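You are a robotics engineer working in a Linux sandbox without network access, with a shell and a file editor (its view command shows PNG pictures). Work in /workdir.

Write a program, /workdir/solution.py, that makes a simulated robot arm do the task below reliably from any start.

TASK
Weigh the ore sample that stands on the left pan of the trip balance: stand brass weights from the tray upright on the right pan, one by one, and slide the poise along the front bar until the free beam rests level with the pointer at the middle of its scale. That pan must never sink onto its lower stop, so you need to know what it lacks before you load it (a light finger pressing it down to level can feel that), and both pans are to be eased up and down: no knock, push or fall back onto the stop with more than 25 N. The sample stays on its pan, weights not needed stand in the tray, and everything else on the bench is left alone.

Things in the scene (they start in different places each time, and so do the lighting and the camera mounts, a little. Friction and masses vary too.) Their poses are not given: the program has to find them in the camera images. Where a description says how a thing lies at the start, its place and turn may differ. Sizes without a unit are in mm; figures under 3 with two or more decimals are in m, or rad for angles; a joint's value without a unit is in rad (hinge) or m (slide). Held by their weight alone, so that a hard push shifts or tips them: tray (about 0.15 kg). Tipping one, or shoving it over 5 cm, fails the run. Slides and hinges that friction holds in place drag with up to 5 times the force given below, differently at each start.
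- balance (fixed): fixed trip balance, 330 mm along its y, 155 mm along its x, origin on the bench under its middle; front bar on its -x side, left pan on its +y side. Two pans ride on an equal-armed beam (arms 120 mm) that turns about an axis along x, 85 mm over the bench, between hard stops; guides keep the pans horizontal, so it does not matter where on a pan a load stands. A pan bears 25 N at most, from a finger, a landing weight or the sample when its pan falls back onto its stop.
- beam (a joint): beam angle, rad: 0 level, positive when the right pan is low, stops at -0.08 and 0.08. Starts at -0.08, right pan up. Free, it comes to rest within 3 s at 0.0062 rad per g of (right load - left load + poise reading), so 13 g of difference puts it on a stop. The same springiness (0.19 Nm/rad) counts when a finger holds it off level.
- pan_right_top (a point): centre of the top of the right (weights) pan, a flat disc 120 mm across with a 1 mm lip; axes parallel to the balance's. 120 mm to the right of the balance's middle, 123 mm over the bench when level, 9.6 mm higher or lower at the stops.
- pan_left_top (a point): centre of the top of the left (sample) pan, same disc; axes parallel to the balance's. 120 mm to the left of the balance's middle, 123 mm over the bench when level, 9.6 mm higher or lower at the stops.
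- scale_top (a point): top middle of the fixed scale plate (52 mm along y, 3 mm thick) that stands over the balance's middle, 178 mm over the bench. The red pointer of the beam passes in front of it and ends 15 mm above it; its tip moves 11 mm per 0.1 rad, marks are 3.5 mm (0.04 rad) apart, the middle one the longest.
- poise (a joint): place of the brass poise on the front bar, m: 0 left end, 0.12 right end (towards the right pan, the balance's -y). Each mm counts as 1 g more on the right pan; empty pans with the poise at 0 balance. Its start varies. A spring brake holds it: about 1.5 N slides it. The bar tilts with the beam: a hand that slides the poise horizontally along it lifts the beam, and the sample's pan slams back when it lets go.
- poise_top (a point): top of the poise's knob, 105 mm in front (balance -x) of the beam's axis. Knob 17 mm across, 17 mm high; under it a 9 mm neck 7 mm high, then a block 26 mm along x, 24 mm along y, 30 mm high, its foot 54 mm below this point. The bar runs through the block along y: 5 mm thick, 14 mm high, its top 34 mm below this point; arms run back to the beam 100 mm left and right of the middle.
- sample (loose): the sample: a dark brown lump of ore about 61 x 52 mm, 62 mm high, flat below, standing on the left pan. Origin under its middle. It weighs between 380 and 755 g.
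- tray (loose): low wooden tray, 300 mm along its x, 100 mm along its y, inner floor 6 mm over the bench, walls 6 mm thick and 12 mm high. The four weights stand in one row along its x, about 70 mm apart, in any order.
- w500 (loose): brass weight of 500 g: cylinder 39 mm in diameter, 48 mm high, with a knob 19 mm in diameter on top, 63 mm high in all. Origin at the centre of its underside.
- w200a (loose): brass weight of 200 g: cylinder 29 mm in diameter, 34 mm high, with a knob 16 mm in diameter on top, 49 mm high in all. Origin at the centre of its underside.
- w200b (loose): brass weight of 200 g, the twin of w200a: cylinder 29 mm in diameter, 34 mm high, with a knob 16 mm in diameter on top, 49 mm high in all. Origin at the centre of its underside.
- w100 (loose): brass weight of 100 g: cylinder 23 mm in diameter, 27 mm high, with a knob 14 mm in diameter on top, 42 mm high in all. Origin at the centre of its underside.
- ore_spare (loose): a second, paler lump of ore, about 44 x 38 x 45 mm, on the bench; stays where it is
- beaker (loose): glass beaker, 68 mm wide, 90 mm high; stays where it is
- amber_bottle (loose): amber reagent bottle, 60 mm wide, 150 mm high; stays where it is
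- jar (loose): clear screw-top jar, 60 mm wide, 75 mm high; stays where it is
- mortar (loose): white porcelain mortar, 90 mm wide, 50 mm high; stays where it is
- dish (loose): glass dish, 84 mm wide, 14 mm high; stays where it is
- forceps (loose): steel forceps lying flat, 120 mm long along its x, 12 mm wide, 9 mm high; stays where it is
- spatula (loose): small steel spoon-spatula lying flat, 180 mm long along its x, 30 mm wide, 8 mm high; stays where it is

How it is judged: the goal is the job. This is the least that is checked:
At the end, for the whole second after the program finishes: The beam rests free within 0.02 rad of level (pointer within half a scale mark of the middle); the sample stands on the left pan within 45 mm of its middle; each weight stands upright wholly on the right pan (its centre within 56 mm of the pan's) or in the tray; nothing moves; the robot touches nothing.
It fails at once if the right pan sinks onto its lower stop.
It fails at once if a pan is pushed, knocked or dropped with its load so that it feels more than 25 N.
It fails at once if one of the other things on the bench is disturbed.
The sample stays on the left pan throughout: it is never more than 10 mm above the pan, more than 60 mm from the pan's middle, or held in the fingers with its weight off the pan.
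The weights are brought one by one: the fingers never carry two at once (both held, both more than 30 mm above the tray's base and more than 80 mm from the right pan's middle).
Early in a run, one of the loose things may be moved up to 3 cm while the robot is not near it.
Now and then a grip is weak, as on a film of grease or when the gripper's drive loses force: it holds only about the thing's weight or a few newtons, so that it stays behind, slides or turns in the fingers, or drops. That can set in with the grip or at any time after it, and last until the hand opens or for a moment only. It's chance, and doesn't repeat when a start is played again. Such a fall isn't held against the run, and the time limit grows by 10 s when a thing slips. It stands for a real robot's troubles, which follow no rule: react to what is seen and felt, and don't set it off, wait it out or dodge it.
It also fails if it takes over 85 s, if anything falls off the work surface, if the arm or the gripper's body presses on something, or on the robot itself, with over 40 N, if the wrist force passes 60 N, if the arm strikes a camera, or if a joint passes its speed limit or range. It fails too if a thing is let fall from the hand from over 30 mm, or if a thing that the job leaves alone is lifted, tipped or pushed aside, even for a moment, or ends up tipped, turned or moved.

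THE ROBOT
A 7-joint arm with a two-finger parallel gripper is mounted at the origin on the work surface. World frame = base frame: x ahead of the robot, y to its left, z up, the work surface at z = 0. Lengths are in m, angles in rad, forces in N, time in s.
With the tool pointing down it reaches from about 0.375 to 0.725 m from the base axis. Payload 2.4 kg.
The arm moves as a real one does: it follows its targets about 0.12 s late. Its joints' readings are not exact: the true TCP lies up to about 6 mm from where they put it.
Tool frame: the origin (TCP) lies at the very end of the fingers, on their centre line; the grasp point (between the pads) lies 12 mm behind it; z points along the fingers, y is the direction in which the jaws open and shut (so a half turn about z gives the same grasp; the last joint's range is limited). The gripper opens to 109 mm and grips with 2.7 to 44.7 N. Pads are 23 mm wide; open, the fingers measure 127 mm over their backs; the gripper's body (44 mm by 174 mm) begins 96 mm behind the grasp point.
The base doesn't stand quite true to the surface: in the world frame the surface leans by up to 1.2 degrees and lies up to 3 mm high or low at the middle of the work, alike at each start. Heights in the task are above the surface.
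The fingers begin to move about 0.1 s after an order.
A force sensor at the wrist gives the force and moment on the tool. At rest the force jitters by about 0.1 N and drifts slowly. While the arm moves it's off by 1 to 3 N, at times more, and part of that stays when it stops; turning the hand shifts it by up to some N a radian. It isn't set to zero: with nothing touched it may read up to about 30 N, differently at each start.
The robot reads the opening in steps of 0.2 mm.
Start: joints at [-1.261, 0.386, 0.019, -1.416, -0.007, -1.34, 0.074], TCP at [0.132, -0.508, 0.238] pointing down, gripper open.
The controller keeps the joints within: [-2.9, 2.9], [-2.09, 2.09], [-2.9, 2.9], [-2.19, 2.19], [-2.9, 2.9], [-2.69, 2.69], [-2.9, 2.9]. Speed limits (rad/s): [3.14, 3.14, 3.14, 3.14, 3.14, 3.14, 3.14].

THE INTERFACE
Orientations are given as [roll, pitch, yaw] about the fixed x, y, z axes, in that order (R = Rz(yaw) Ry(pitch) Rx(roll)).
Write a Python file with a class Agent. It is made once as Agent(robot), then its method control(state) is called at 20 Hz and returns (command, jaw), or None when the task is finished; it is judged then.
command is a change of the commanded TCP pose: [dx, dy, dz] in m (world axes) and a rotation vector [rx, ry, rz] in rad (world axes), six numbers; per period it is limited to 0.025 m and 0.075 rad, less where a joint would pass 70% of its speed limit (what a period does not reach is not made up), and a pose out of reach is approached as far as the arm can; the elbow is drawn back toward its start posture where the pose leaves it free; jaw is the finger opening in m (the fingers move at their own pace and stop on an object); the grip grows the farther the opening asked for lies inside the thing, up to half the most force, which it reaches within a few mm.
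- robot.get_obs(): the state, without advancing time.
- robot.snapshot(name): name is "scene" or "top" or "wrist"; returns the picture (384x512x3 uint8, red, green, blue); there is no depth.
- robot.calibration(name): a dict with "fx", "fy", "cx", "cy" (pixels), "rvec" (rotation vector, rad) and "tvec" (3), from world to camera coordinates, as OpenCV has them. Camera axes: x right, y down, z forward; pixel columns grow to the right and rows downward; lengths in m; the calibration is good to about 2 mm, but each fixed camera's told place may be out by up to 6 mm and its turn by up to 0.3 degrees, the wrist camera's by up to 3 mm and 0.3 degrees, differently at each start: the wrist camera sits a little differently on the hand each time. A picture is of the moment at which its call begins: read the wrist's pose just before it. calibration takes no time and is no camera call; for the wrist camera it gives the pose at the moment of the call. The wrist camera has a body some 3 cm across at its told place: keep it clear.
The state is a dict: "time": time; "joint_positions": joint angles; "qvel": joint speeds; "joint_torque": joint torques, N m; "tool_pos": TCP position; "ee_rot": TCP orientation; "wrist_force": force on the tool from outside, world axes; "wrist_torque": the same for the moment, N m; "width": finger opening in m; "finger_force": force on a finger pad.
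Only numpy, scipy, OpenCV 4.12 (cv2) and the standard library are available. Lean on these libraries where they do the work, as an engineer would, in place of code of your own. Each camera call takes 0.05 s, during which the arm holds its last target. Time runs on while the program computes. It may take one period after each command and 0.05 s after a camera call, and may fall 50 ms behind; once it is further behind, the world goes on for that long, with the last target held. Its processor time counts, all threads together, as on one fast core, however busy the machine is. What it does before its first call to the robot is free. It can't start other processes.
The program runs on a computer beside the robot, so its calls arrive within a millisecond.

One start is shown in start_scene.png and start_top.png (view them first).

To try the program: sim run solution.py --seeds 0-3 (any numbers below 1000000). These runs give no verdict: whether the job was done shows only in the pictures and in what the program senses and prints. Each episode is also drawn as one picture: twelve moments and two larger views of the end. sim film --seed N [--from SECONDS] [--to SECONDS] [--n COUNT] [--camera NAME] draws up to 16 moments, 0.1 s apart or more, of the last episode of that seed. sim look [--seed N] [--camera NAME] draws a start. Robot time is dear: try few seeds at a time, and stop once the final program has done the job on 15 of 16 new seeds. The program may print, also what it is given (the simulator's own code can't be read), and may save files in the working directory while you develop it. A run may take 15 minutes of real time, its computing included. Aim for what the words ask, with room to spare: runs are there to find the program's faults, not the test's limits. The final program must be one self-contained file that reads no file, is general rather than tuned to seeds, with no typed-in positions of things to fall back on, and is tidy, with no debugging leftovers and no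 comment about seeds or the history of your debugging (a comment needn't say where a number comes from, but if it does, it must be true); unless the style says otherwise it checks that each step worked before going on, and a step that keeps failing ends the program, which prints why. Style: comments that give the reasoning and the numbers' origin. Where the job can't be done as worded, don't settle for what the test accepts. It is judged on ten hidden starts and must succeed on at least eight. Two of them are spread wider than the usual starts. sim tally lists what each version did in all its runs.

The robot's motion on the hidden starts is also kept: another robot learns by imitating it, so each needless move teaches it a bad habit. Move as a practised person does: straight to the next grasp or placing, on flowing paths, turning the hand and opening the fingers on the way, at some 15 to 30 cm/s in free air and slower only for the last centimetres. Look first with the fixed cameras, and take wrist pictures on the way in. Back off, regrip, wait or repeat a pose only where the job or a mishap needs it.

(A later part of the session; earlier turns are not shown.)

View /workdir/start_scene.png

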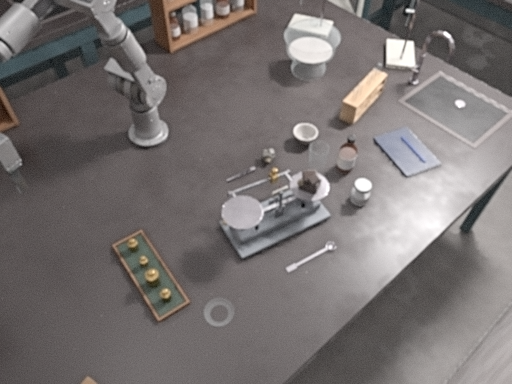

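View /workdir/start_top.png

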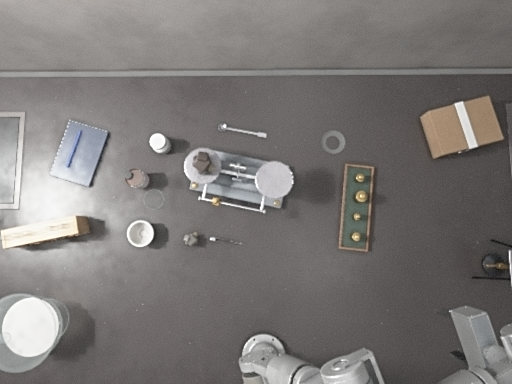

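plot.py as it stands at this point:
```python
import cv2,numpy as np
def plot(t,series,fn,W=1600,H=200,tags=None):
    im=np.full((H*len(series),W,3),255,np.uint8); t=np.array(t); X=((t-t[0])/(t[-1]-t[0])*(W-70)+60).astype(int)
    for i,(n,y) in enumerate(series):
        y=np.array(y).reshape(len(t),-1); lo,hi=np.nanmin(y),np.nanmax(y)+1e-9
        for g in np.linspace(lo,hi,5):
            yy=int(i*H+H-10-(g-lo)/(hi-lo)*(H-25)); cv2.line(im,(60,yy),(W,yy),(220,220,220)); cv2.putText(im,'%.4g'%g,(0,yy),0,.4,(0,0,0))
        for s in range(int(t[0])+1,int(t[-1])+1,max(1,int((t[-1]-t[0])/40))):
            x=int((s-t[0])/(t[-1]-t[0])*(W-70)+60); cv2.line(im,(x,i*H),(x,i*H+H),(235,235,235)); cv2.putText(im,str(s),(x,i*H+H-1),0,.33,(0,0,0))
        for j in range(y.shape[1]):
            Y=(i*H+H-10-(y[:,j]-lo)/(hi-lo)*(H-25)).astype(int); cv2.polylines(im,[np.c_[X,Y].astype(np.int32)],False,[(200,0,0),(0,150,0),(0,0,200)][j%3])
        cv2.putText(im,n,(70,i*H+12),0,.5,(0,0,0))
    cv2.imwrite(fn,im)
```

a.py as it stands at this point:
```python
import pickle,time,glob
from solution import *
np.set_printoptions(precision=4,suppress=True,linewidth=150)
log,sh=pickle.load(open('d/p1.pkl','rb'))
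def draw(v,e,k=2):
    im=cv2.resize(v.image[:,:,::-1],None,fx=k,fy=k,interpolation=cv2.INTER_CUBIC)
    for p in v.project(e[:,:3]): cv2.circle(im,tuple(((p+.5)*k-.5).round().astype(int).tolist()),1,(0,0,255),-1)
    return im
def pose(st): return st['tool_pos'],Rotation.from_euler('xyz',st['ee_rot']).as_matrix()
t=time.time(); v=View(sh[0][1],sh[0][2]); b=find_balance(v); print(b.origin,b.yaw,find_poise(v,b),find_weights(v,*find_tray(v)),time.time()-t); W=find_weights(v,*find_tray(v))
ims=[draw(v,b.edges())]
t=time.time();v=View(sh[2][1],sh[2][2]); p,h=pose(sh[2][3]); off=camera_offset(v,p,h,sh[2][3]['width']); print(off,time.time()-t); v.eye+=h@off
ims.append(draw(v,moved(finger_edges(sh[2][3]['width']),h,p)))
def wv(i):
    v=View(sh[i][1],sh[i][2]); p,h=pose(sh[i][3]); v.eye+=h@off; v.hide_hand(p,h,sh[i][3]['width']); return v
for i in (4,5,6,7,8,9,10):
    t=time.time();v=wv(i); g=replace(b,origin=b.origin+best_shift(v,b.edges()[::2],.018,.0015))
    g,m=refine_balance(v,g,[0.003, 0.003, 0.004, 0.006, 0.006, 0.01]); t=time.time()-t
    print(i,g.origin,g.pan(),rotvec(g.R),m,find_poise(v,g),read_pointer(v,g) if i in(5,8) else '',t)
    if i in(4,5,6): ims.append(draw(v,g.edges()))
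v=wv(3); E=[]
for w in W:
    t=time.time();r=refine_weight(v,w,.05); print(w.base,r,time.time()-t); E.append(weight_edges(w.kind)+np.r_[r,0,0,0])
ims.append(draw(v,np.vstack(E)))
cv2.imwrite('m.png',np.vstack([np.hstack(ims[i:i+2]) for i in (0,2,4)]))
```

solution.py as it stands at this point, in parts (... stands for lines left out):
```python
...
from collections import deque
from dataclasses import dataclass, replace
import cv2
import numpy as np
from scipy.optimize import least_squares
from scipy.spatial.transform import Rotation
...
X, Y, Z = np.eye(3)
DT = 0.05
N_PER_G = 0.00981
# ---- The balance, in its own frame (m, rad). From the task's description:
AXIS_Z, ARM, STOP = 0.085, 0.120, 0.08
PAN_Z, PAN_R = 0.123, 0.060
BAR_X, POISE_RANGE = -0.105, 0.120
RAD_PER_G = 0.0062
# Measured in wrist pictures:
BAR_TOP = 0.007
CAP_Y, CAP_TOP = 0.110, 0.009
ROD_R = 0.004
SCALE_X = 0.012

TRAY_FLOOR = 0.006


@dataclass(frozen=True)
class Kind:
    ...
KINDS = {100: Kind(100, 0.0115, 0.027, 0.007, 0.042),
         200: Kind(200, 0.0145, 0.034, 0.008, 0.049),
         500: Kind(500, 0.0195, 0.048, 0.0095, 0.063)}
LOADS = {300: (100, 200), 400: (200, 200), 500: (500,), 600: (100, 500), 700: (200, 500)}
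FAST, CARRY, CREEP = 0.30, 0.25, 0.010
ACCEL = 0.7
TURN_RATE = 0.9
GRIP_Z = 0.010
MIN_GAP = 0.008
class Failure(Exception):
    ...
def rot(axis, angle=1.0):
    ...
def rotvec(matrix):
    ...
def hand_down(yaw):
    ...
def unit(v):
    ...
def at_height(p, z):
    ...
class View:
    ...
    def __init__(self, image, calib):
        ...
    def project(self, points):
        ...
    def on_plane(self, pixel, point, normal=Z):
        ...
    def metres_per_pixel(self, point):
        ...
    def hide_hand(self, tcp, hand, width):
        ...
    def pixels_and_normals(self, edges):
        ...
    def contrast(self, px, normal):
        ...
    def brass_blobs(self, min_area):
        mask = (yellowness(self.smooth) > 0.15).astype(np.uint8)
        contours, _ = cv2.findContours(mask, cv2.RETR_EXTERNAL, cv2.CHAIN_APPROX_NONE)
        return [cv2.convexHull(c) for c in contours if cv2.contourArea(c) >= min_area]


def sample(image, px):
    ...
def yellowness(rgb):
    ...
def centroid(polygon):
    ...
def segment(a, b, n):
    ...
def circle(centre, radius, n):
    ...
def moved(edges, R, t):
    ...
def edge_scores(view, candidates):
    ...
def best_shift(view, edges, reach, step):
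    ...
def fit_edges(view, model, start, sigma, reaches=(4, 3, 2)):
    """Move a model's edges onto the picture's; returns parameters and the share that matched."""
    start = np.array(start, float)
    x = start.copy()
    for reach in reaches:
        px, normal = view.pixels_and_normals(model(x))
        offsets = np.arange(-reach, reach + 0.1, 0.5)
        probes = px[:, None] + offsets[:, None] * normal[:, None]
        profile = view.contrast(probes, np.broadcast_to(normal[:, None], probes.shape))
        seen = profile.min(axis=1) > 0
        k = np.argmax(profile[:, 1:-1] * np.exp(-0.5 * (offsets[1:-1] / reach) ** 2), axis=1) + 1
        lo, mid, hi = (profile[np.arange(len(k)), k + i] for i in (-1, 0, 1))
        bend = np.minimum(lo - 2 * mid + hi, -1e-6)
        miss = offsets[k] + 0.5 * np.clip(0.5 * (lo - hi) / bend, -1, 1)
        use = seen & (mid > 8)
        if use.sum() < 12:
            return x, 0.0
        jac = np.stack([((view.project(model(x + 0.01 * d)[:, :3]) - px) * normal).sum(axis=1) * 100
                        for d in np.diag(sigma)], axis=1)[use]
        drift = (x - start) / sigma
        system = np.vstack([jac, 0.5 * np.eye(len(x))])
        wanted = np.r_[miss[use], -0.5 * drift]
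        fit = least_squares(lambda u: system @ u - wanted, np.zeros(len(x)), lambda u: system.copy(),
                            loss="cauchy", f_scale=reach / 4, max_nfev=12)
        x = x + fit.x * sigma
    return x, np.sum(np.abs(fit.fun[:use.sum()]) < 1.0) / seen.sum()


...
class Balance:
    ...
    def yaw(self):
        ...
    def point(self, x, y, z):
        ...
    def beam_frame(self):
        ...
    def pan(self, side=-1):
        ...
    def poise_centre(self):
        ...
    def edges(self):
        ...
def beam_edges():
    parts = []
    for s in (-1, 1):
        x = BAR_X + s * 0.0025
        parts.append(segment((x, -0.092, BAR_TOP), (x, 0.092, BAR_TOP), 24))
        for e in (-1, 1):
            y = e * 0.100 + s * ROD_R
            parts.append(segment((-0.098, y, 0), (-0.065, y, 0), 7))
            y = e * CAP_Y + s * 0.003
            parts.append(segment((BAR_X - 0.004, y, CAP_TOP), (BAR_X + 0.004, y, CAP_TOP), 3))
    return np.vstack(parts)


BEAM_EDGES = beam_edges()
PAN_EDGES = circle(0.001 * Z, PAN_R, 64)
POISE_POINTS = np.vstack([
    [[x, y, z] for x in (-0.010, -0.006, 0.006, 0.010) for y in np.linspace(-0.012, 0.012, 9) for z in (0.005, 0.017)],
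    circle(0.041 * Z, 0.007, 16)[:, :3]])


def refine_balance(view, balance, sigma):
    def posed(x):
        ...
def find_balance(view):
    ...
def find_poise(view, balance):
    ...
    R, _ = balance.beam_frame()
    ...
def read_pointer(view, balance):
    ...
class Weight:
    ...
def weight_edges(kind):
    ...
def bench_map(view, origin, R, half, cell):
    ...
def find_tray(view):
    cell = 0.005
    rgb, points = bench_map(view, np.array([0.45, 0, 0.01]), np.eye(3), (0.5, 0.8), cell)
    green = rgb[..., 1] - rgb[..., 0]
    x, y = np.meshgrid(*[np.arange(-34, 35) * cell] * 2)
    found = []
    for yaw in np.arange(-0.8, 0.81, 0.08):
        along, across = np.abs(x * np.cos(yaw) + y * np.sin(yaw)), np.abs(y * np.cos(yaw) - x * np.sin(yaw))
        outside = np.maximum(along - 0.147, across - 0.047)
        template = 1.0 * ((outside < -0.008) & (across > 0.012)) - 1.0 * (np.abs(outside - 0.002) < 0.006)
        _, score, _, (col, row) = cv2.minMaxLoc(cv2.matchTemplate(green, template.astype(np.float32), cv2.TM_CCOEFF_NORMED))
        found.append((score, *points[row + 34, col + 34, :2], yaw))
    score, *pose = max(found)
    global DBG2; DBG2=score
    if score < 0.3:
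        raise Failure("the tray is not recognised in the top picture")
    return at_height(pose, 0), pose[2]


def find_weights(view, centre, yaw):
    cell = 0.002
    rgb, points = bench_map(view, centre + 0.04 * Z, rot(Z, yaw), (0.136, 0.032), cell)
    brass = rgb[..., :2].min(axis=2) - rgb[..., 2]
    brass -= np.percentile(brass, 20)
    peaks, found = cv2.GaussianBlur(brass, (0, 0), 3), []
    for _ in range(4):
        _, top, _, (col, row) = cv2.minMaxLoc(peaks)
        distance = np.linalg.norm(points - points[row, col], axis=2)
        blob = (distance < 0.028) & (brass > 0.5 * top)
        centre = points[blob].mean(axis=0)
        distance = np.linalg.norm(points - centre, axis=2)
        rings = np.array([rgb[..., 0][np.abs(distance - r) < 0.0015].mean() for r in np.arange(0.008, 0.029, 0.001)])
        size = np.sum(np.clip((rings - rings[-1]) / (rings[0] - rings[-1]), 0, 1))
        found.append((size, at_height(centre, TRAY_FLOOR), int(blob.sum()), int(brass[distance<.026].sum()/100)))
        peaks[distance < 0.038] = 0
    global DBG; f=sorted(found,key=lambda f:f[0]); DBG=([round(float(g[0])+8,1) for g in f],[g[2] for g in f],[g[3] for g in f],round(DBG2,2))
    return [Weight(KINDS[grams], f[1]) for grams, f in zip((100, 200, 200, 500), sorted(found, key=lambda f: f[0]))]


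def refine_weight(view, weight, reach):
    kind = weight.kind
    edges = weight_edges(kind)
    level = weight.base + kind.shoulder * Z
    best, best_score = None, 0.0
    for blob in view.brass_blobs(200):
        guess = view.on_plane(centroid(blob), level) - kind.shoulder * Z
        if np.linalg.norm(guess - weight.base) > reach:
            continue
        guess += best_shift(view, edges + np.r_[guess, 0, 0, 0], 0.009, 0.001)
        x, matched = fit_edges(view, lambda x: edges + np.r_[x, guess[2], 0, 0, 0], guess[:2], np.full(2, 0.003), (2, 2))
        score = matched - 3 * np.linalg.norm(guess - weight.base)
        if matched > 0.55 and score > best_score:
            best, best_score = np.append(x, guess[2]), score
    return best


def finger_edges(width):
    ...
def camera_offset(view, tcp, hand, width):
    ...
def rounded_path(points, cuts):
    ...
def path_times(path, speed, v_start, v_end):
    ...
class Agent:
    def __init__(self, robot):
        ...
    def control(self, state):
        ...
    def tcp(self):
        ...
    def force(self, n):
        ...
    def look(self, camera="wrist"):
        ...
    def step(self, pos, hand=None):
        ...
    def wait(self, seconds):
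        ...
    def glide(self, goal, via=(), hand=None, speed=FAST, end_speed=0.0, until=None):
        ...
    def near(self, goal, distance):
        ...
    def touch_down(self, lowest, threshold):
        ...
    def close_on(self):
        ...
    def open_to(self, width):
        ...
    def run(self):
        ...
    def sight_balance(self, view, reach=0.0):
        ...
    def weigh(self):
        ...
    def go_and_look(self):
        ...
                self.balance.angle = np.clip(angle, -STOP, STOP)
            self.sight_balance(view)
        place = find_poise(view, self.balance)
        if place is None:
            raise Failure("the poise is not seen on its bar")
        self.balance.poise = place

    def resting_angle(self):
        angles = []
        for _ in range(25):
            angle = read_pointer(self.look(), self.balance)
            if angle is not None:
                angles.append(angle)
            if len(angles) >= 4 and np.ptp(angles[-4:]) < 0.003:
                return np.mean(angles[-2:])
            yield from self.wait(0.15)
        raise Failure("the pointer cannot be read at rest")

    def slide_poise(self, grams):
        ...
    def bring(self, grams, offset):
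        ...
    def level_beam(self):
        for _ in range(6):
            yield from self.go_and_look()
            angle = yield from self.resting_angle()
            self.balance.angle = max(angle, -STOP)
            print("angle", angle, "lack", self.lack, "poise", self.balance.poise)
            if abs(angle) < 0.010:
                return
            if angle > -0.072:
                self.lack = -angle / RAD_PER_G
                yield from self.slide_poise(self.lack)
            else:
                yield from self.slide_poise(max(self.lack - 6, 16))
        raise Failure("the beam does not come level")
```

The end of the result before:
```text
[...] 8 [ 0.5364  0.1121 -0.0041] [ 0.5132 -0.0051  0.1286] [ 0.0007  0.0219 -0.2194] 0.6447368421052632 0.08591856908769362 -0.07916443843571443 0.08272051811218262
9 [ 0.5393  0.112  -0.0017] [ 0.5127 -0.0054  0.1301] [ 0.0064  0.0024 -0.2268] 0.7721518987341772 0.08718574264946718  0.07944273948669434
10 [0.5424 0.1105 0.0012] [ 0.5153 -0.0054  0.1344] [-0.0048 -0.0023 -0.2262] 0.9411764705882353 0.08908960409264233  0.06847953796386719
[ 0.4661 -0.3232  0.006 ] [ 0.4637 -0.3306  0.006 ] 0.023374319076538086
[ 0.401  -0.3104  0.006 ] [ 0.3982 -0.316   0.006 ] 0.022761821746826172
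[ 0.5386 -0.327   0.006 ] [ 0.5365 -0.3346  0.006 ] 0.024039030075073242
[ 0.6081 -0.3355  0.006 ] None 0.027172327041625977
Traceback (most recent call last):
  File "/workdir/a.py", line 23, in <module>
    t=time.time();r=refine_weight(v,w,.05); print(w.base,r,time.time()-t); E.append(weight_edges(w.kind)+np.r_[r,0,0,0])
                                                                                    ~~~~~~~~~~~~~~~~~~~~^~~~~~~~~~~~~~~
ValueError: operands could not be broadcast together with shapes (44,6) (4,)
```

```bash
cd /workdir; python3 - <<'E'
s=open('solution.py').read()
a=s.index("        centre = points[blob].mean(axis=0)"); b=s.index("def refine_weight")
s=s[:a]+'''        found.append((blob.sum(), at_height(points[blob].mean(axis=0), TRAY_FLOOR)))
        peaks[distance < 0.038] = 0
    found.sort(key=lambda f: f[0])
    return [Weight(KINDS[grams], base) for grams, (_, base) in zip((100, 200, 200, 500), found)]


'''+s[b:]
s=s.replace("    global DBG2; DBG2=score\n","").replace("guess, 0, 0, 0], 0.009, 0.001)","guess, 0, 0, 0], 0.015, 0.0015)")
open('solution.py','w').write(s)
E
python3 a.py | tail -4
cat > cal.py <<'E'
import pickle,sys
from solution import *
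np.set_printoptions(precision=4,suppress=True,linewidth=170)
log,sh=pickle.load(open('d/p1.pkl','rb'))
def pose(st): return st['tool_pos'],Rotation.from_euler('xyz',st['ee_rot']).as_matrix()
off=np.array([ 0.0014,-0.0015,0.0016])
V=[]
for i in (4,5,6,7,8,9,10):
    v=View(sh[i][1],sh[i][2]); p,h=pose(sh[i][3]); v.eye+=h@off; v.hide_hand(p,h,sh[i][3]['width']); V.append(v)
names='panr panz bar rody rodr rodz capy capw capz f k1'.split()
g0=np.array([.06,.001,.0025,.1,.004,0,.11,.003,.009,1,0]); gs=np.array([.001,.001,.001,.003,.001,.004,.002,.001,.003,.01,.03])
def model(g,b):
    P=[]
    for s in (-1,1):
        x=BAR_X+s*g[2]; P.append(segment((x,-.092,.007),(x,.092,.007),24))
        for e in (-1,1):
            y=e*g[3]+s*g[4]; P.append(segment((-.098,y,g[5]),(-.065,y,g[5]),7))
            y=e*g[6]+s*g[7]; P.append(segment((BAR_X-.004,y,g[8]),(BAR_X+.004,y,g[8]),3))
    c=circle(g[1]*Z,g[0],64)
    return np.vstack([moved(np.vstack(P),*b.beam_frame()),moved(c,b.R,b.pan(-1)),moved(c,b.R,b.pan(1))])
def proj(v,P,g):
    c=(P-v.eye)@v.R.T; n=c[:,:2]/c[:,2:]; return n*(1+g[10]*np.minimum((n**2).sum(1,keepdims=True),1))*v.f*g[9]+v.c
def bal(x,i):
    d=x[17+6*i:23+6*i]; return Balance(x[11:14]+d[:3],rot(d[3:])@rot(x[14:17]))
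x0=np.r_[g0,.54,.11,0,0,0,-.224,np.zeros(42)]; sig=np.r_[gs,.01,.01,.01,.02,.02,.02,np.tile([.0015]*3+[.003]*3,7)]
x=x0.copy()
for reach in (6,4,3,2,2):
    obs=[]
    for i,v in enumerate(V):
        E=model(x[:11],bal(x,i)); _,n=v.pixels_and_normals(E); px=proj(v,E[:,:3],x[:11]); o=np.arange(-reach,reach+.01,.25)
        pr=px[:,None]+o[:,None]*n[:,None]; C=v.contrast(pr,np.broadcast_to(n[:,None],pr.shape)); k=C.argmax(1); ok=(C.min(1)>0)&(C.max(1)>10)&(k>0)&(k<len(o)-1)
        obs.append((px+o[k][:,None]*n,n,ok))
    def res(u):
        x=x0+u*sig
        return np.concatenate([((proj(v,model(x[:11],bal(x,i))[:,:3],x[:11])-q)*n).sum(1)[ok] for i,(v,(q,n,ok)) in enumerate(zip(V,obs))]+[u])
    r=least_squares(res,(x-x0)/sig,loss='soft_l1',f_scale=.5,max_nfev=10); x=x0+r.x*sig
    print(np.median(abs(r.fun)),dict(zip(names,x[:11].round(4).tolist())),x[11:17])
print(x[17:].reshape(-1,6)*1e3)
E
python3 cal.py
```

```text
[ 0.4661 -0.3232  0.006 ] [ 0.4637 -0.3306  0.006 ] 0.02844381332397461
[ 0.401  -0.3104  0.006 ] [ 0.3982 -0.316   0.006 ] 0.026503324508666992
[ 0.5386 -0.327   0.006 ] [ 0.5365 -0.3345  0.006 ] 0.028745412826538086
[ 0.6081 -0.3355  0.006 ] None 0.03129124641418457
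0.3109748581932094 {'panr': 0.0612, 'panz': 0.0012, 'bar': 0.0021, 'rody': 0.0996, 'rodr': 0.0037, 'rodz': 0.0039, 'capy': 0.1103, 'capw': 0.0027, 'capz': 0.0097, 'f': 1.0006, 'k1': -0.007} [ 0.5387  0.1114 -0.0036  0.0041  0.0077 -0.2218]
0.2517614702594223 {'panr': 0.0613, 'panz': 0.0009, 'bar': 0.0023, 'rody': 0.0998, 'rodr': 0.0037, 'rodz': 0.0038, 'capy': 0.1104, 'capw': 0.0027, 'capz': 0.0099, 'f': 0.9966, 'k1': -0.0001} [ 0.5381  0.1112 -0.0036  0.0002  0.0126 -0.223 ]
0.24053336077256715 {'panr': 0.0613, 'panz': 0.0009, 'bar': 0.0023, 'rody': 0.0998, 'rodr': 0.0037, 'rodz': 0.0039, 'capy': 0.1104, 'capw': 0.0028, 'capz': 0.01, 'f': 0.9976, 'k1': -0.0001} [ 0.5382  0.1111 -0.0038 -0.      0.0111 -0.2229]
0.23365843011039028 {'panr': 0.0613, 'panz': 0.0009, 'bar': 0.0023, 'rody': 0.0998, 'rodr': 0.0037, 'rodz': 0.0039, 'capy': 0.1104, 'capw': 0.0028, 'capz': 0.0102, 'f': 0.9976, 'k1': 0.0004} [ 0.5382  0.1111 -0.0038 -0.0005  0.0106 -0.2228]
0.24322707741882343 {'panr': 0.0613, 'panz': 0.0009, 'bar': 0.0023, 'rody': 0.0998, 'rodr': 0.0037, 'rodz': 0.0039, 'capy': 0.1104, 'capw': 0.0028, 'capz': 0.0103, 'f': 0.9967, 'k1': 0.001} [ 0.5382  0.1111 -0.0037 -0.0003  0.0112 -0.2228]
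[[ 0.5191 -0.0887  0.7669 -0.3089 -0.4249  1.0592]
 [-0.3167 -0.5558  0.0455 -0.4693 -1.0648  0.4595]
 [-0.7599 -0.8345 -0.6358 -0.714   1.017   0.273 ]
 [-0.0117  0.0257  0.0741  0.1737 -0.0815 -0.6965]
 [-0.6354  0.4005 -1.4243  1.0113  1.0989  3.6942]
 [ 0.2834  0.7012 -0.0609  1.9585 -0.0015 -1.6315]
 [ 0.9631  0.2368  0.6407 -0.9393 -0.201  -2.0014]]
Traceback (most recent call last):
  File "/workdir/a.py", line 23, in <module>
    t=time.time();r=refine_weight(v,w,.05); print(w.base,r,time.time()-t); E.append(weight_edges(w.kind)+np.r_[r,0,0,0])
                                                                                    ~~~~~~~~~~~~~~~~~~~~^~~~~~~~~~~~~~~
ValueError: operands could not be broadcast together with shapes (44,6) (4,)
```

```bash
cd /workdir; python3 - <<'E'
s=open('solution.py').read()
s=s.replace("CAP_Y, CAP_TOP = 0.110, 0.009\nROD_R = 0.004","CAP_Y, CAP_TOP = 0.1104, 0.010\nROD_HALF = 0.0037\nLIP_R = 0.0613").replace("s * ROD_R","s * ROD_HALF").replace("segment((-0.098, y, 0), (-0.065, y, 0), 7)","segment((-0.098, y, ROD_HALF), (-0.065, y, ROD_HALF), 7)").replace("circle(0.001 * Z, PAN_R, 64)","circle(0.001 * Z, LIP_R, 64)").replace("s * 0.0025\n","s * 0.0023\n").replace("CAP_Y + s * 0.003","CAP_Y + s * 0.0028")
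s=s.replace("np.vstack([jac, 0.5 * np.eye(len(x))])","np.vstack([jac, np.eye(len(x))])").replace("-0.5 * drift","-drift")
open('solution.py','w').write(s)
s=open('a.py').read()
s=s.replace("np.r_[r,0,0,0]","np.r_[w.base if r is None else r,0,0,0]").replace("v=wv(3); E=[]","v=wv(3); E=[]; print([(centroid(b),cv2.contourArea(b)) for b in v.brass_blobs(200)])")
open('a.py','w').write(s)
E
python3 a.py | tail -14
```

View /workdir/m.png

```text
[0.5437 0.115  0.    ] -0.2190223337802988 0.08902923401533741 [Weight(kind=Kind(grams=100, radius=0.0115, shoulder=0.027, knob_radius=0.007, height=0.042), base=array([ 0.4661, -0.3232,  0.006 ])), Weight(kind=Kind(grams=200, radius=0.0145, shoulder=0.034, knob_radius=0.008, height=0.049), base=array([ 0.401 , -0.3104,  0.006 ])), Weight(kind=Kind(grams=200, radius=0.0145, shoulder=0.034, knob_radius=0.008, height=0.049), base=array([ 0.5386, -0.327 ,  0.006 ])), Weight(kind=Kind(grams=500, radius=0.0195, shoulder=0.048, knob_radius=0.0095, height=0.063), base=array([ 0.6081, -0.3355,  0.006 ]))] 0.2341606616973877
[ 0.0013 -0.0015  0.0016] 0.03398847579956055
4 [ 0.5396  0.1113 -0.0035] [ 0.5138 -0.0055  0.1292] [-0.0001  0.005  -0.2231] 0.8979591836734694 0.08954560271167188  0.07459568977355957
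5 [ 0.5386  0.1108 -0.0043] [ 0.5128 -0.0059  0.1285] [-0.0007  0.004  -0.2218] 0.8444444444444444 0.0885115210673841 -0.07009750490298586 0.0789337158203125
6 [ 0.5368  0.1106 -0.0055] [ 0.5128 -0.0062  0.1275] [-0.0011  0.0185 -0.2235] 0.8764044943820225 0.08884345443293029  0.07639598846435547
7 [ 0.5379  0.1112 -0.0044] [ 0.513  -0.0056  0.1283] [ 0.      0.012  -0.2236] 0.9435483870967742 0.08641501680258482  0.07525038719177246
8 [ 0.5377  0.1116 -0.006 ] [ 0.5135 -0.0055  0.1267] [ 0.0011  0.0135 -0.2189] 0.9084967320261438 0.08580326569789379 -0.07942342874429476 0.07781338691711426
9 [ 0.5379  0.1118 -0.0048] [ 0.5131 -0.0052  0.1278] [ 0.0012  0.0145 -0.2245] 0.8853503184713376 0.08719630542083985  0.07516789436340332
10 [ 0.5388  0.1114 -0.004 ] [ 0.5136 -0.0051  0.1289] [-0.0016  0.0114 -0.2254] 0.9537037037037037 0.08808164879875233  0.07402682304382324
[(array([252.9549, 169.5584]), 794.5), (array([194.0748, 137.9261]), 530.0), (array([123.2548, 114.7777]), 1022.5), (array([64.5623, 98.3354]), 6180.0)]
[ 0.4661 -0.3232  0.006 ] [ 0.4637 -0.3306  0.006 ] 0.027086257934570312
[ 0.401  -0.3104  0.006 ] [ 0.3982 -0.3159  0.006 ] 0.026970624923706055
[ 0.5386 -0.327   0.006 ] [ 0.5365 -0.3345  0.006 ] 0.028931379318237305
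[ 0.6081 -0.3355  0.006 ] None 0.03241562843322754
```

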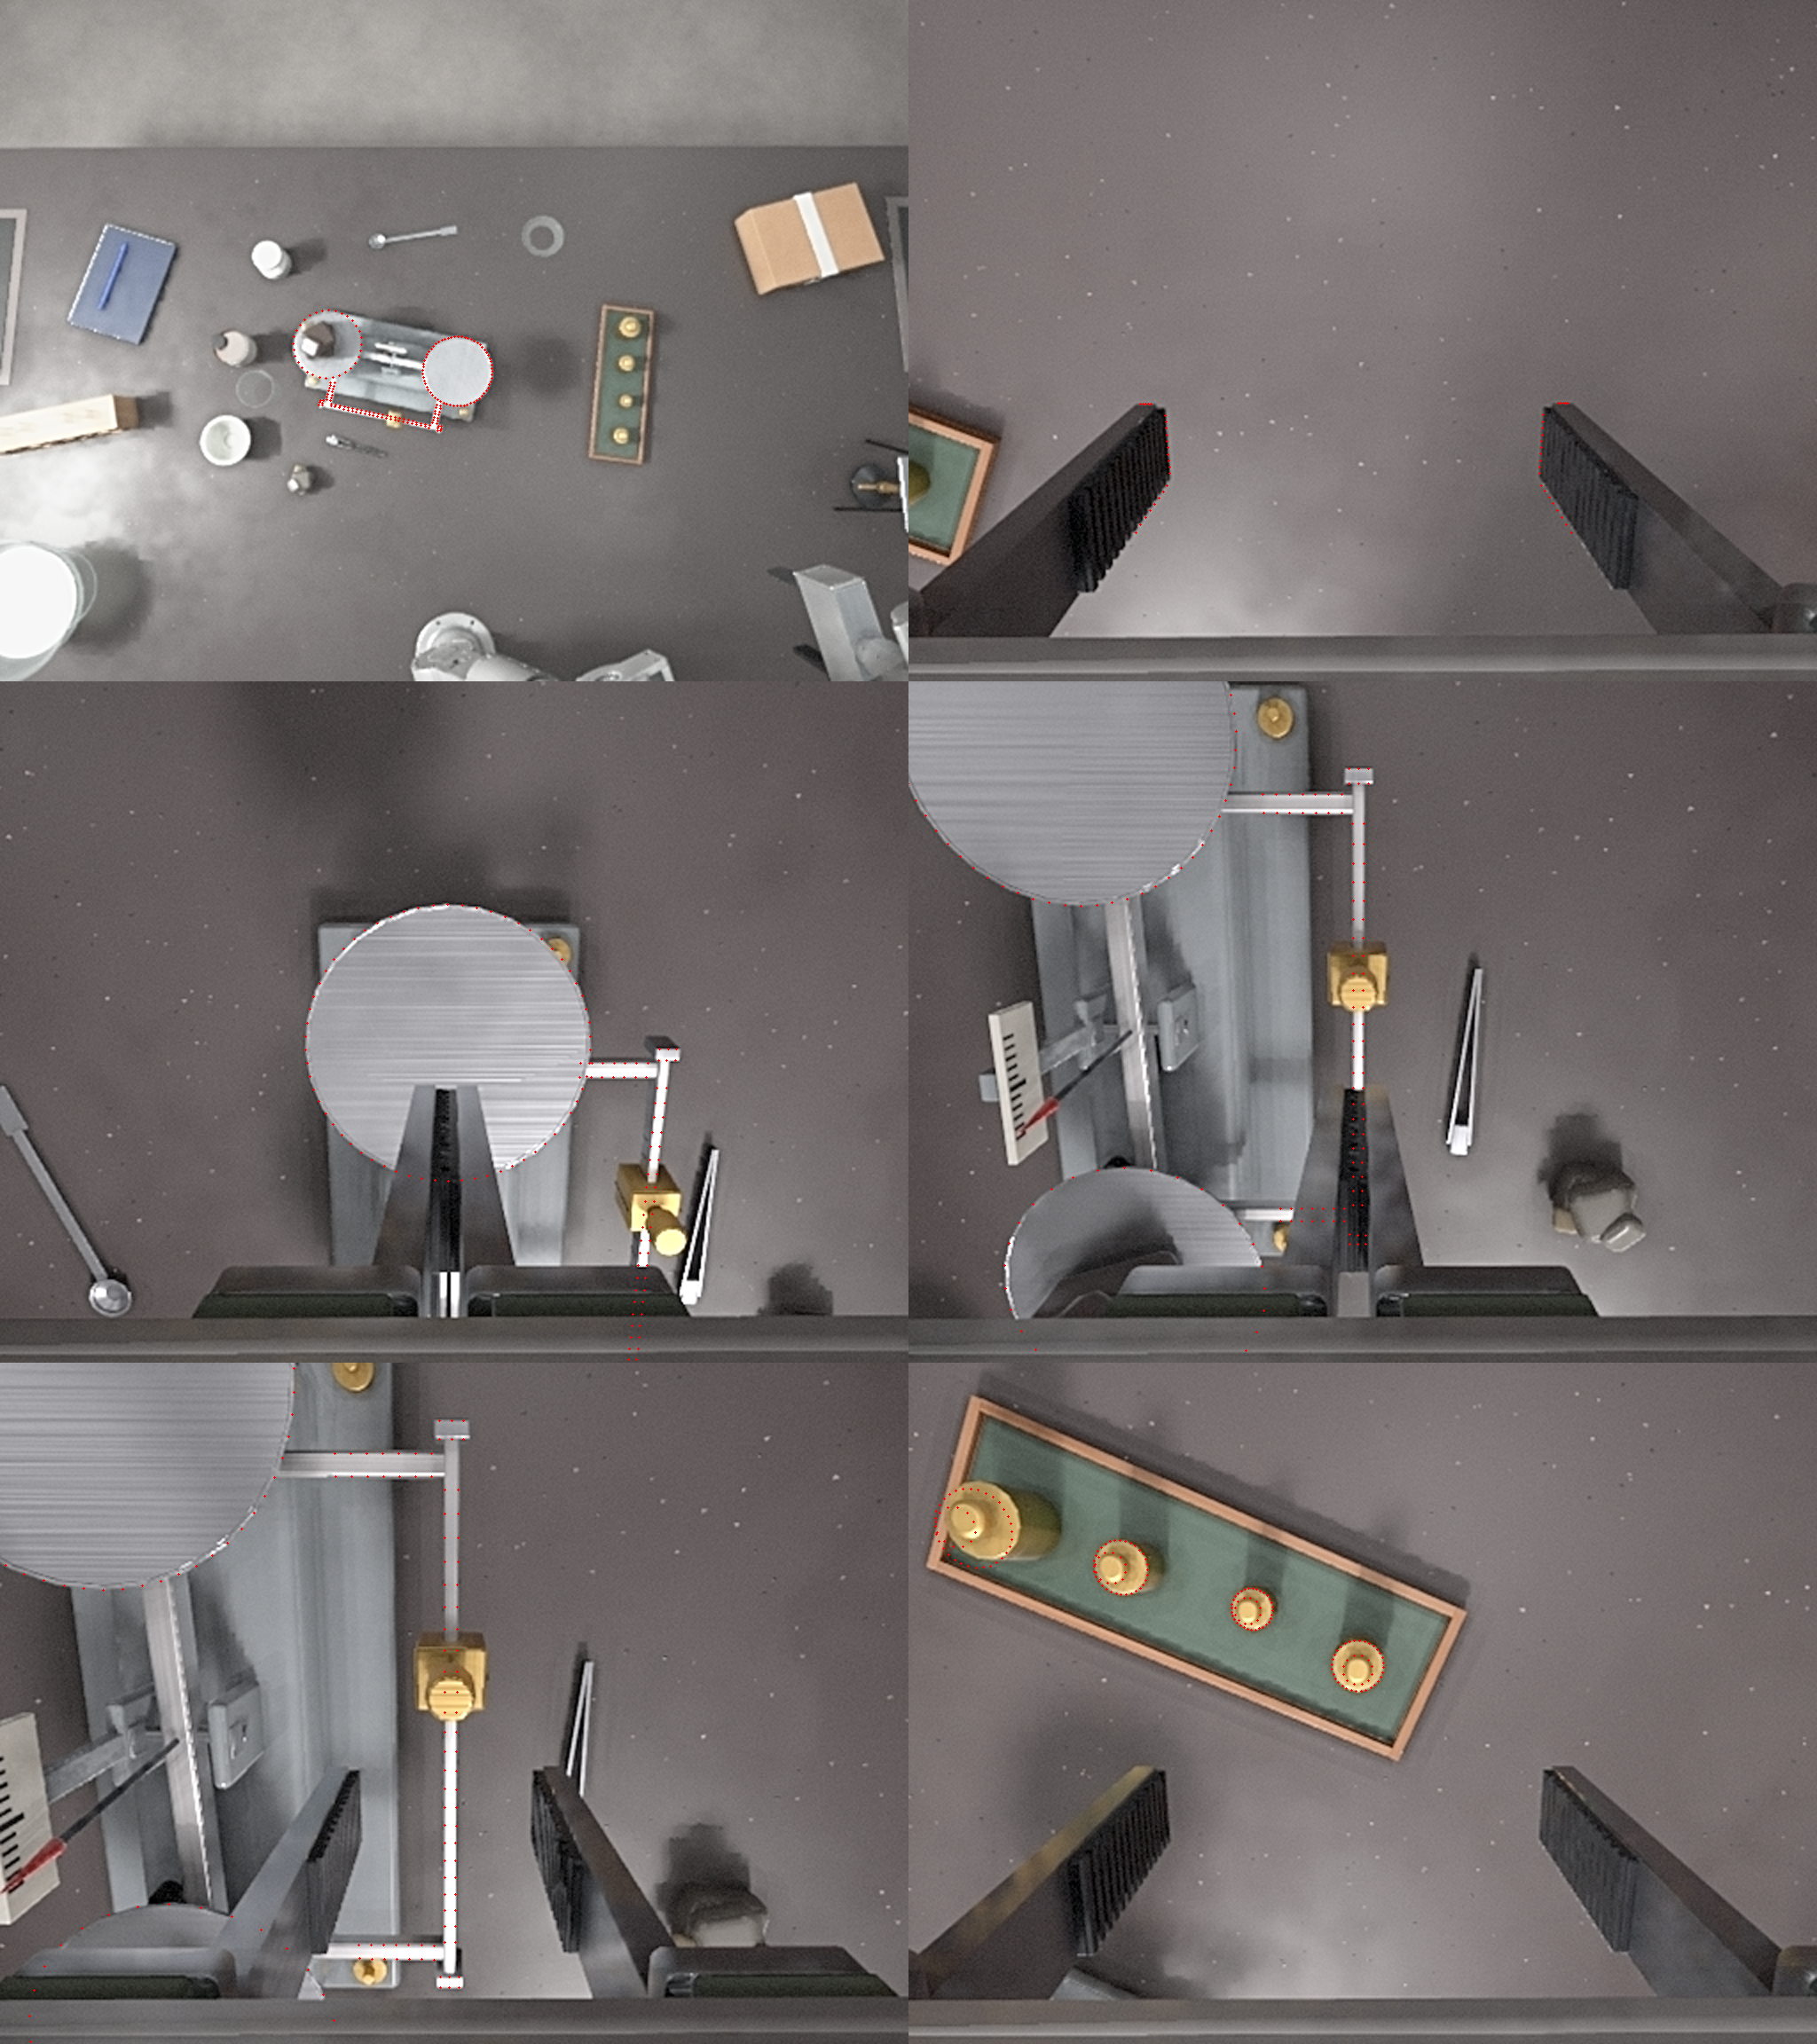

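```bash
cd /workdir; python3 - <<'E'
s=open('solution.py').read()
s=s.replace("""> 0.15).astype(np.uint8)
""","""> 0.15).astype(np.uint8)
        mask = cv2.morphologyEx(mask, cv2.MORPH_OPEN, cv2.getStructuringElement(cv2.MORPH_ELLIPSE, (11, 11)))
""")
open('solution.py','w').write(s)
E
for x in 0.0105 0.0135; do sed -i "s/^SCALE_X = .*/SCALE_X = $x/" solution.py; python3 a.py | grep -E '^(5|8) |0.6081 '|cut -c1-170|tail -3; done
cat > wrap.txt <<'E'


import pickle, os, sys, time as _t
_Agent = Agent
class Agent(_Agent):
    def __init__(s, robot):
        s.log=[]; s.shots=[]; super().__init__(robot)
    def where(s):
        g=s.job; n=[]
        while g is not None and hasattr(g,'gi_code'): n.append(g.gi_code.co_name); g=g.gi_yieldfrom
        return '/'.join(n[1:])
    def look(s, camera="wrist"):
        v=super().look(camera)
        import copy
        s.shots.append(dict(cam=camera,im=v.image,R=v.R,eye=v.eye,f=v.f,c=v.c,st=s.state,by=sys._getframe(1).f_code.co_name,
            bal=dict(vars(s.balance)) if hasattr(s,'balance') else None,off=s.lens_offset))
        return v
    def control(s, st):
        try: r=super().control(st)
        except Exception:
            import traceback; traceback.print_exc(file=sys.stdout); r=None
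        s.log.append(dict(st,cmd=s.pos.copy(),jaw=s.jaw,tag=s.where()))
        if r is None or st['time']>84:
            name='d/r_%s_%04d.pkl'%(TAG,int(abs(s.log[0]['wrist_force'][0])*100))
            print(name,'lens',(s.lens_offset*1e3).round(1)); pickle.dump((s.log,s.shots),open(name,'wb')); return None
        return r
E
cat > go.sh <<'E'
#!/bin/bash
# usage: go.sh tag seeds [extra]
(cat solution.py; echo "TAG='$1'"; cat wrap.txt $3) > dev_run.py; sim run dev_run.py --seeds $2
E
chmod +x go.sh
```

```text
5 [ 0.5386  0.1108 -0.0043] [ 0.5128 -0.0059  0.1285] [-0.0007  0.004  -0.2218] 0.8444444444444444 0.0885115210673841 -0.08066699977708545 0.06949543952941895
8 [ 0.5377  0.1116 -0.006 ] [ 0.5135 -0.0055  0.1267] [ 0.0011  0.0135 -0.2189] 0.9084967320261438 0.08580326569789379 -0.08060635014957054 0.06938743591308594
[ 0.6081 -0.3355  0.006 ] [ 0.6046 -0.3403  0.006 ] 0.0246737003326416
5 [ 0.5386  0.1108 -0.0043] [ 0.5128 -0.0059  0.1285] [-0.0007  0.004  -0.2218] 0.8444444444444444 0.0885115210673841 -0.06007643264165422 0.06865143775939941
8 [ 0.5377  0.1116 -0.006 ] [ 0.5135 -0.0055  0.1267] [ 0.0011  0.0135 -0.2189] 0.9084967320261438 0.08580326569789379 -0.07827465469936774 0.06829428672790527
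[ 0.6081 -0.3355  0.006 ] [ 0.6046 -0.3403  0.006 ] 0.02389049530029297
```

```bash
cd /workdir; sed -i "s/^SCALE_X = .*/SCALE_X = 0.0105/" solution.py; time ./go.sh a 0-1
cat > show.py <<'E'
import pickle,sys,cv2,numpy as np
from plot import plot
log,sh=pickle.load(open(sys.argv[1],'rb'))
A=lambda k:np.array([l[k] for l in log]); t=A('time')
m=(t>=float(sys.argv[2]))&(t<=float(sys.argv[3])) if len(sys.argv)>3 else t>=0
P=A('tool_pos'); v=np.r_[0,np.linalg.norm(np.diff(P,axis=0),axis=1)/np.diff(t)]
plot(t[m],[('z',np.c_[A('cmd')[m,2],P[m,2]]),('speed',v[m]),('f',A('wrist_force')[m]-A('wrist_force')[m][0]),('w',np.c_[A('width'),A('jaw')][m]),('ff',A('finger_force')[m]),('err',np.clip(A('cmd')-P,-.005,.005)[m])],'g.png',W=1900,H=210)
last=None
for l in log:
    if l['tag']!=last: print('%.2f %s'%(l['time'],l['tag']),end='; '); last=l['tag']
ims=[];pb=None
for s in sh:
    if s['cam']=='wrist' and not (s['by']==pb=='resting_angle') and t[m][0]<=s['st']['time']<=t[m][-1]:
        im=s['im'][:,:,::-1].copy(); cv2.putText(im,'%.1f %s'%(s['st']['time'],s['by']),(5,15),0,.5,(0,255,255)); ims.append(im)
    pb=s['by']
ims=ims[:16]
while len(ims)%4: ims.append(ims[0]*0)
if ims: cv2.imwrite('m.png',np.vstack([np.hstack(ims[i:i+4]) for i in range(0,len(ims),4)]))
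E
```

```text
seed 0: ran (32.4 s)
  peaks (forces smoothed over 0.04 s; joint_speed as a share of its limit): {'wrist_N': 7.9, 'joint_speed': 0.34}
  printed:
    Felt 653 g; loading 600 g.
    angle 0.003468478011821716 lack 12.0 poise 0.0410168118880083
    d/r_a_0386.pkl lens [ 1.3 -1.5  1.7]
seed 1: ran (17.45 s, 0.15 s of it while the program computed)
  peaks (forces smoothed over 0.04 s; joint_speed as a share of its limit): {'wrist_N': 6.37, 'joint_speed': 0.33}
  printed:
    Felt 589 g; loading 500 g.
    Stopped at 16.1 s: no touch.
    d/r_a_0113.pkl lens [0.7 1.4 1.7]
seed 0 drawn, picture: /workdir/pics/film_5_0.png
seed 1 drawn, picture: /workdir/pics/film_5_1.png
2 run

real	1m57.413s
user	0m0.110s
sys	0m0.025s
```

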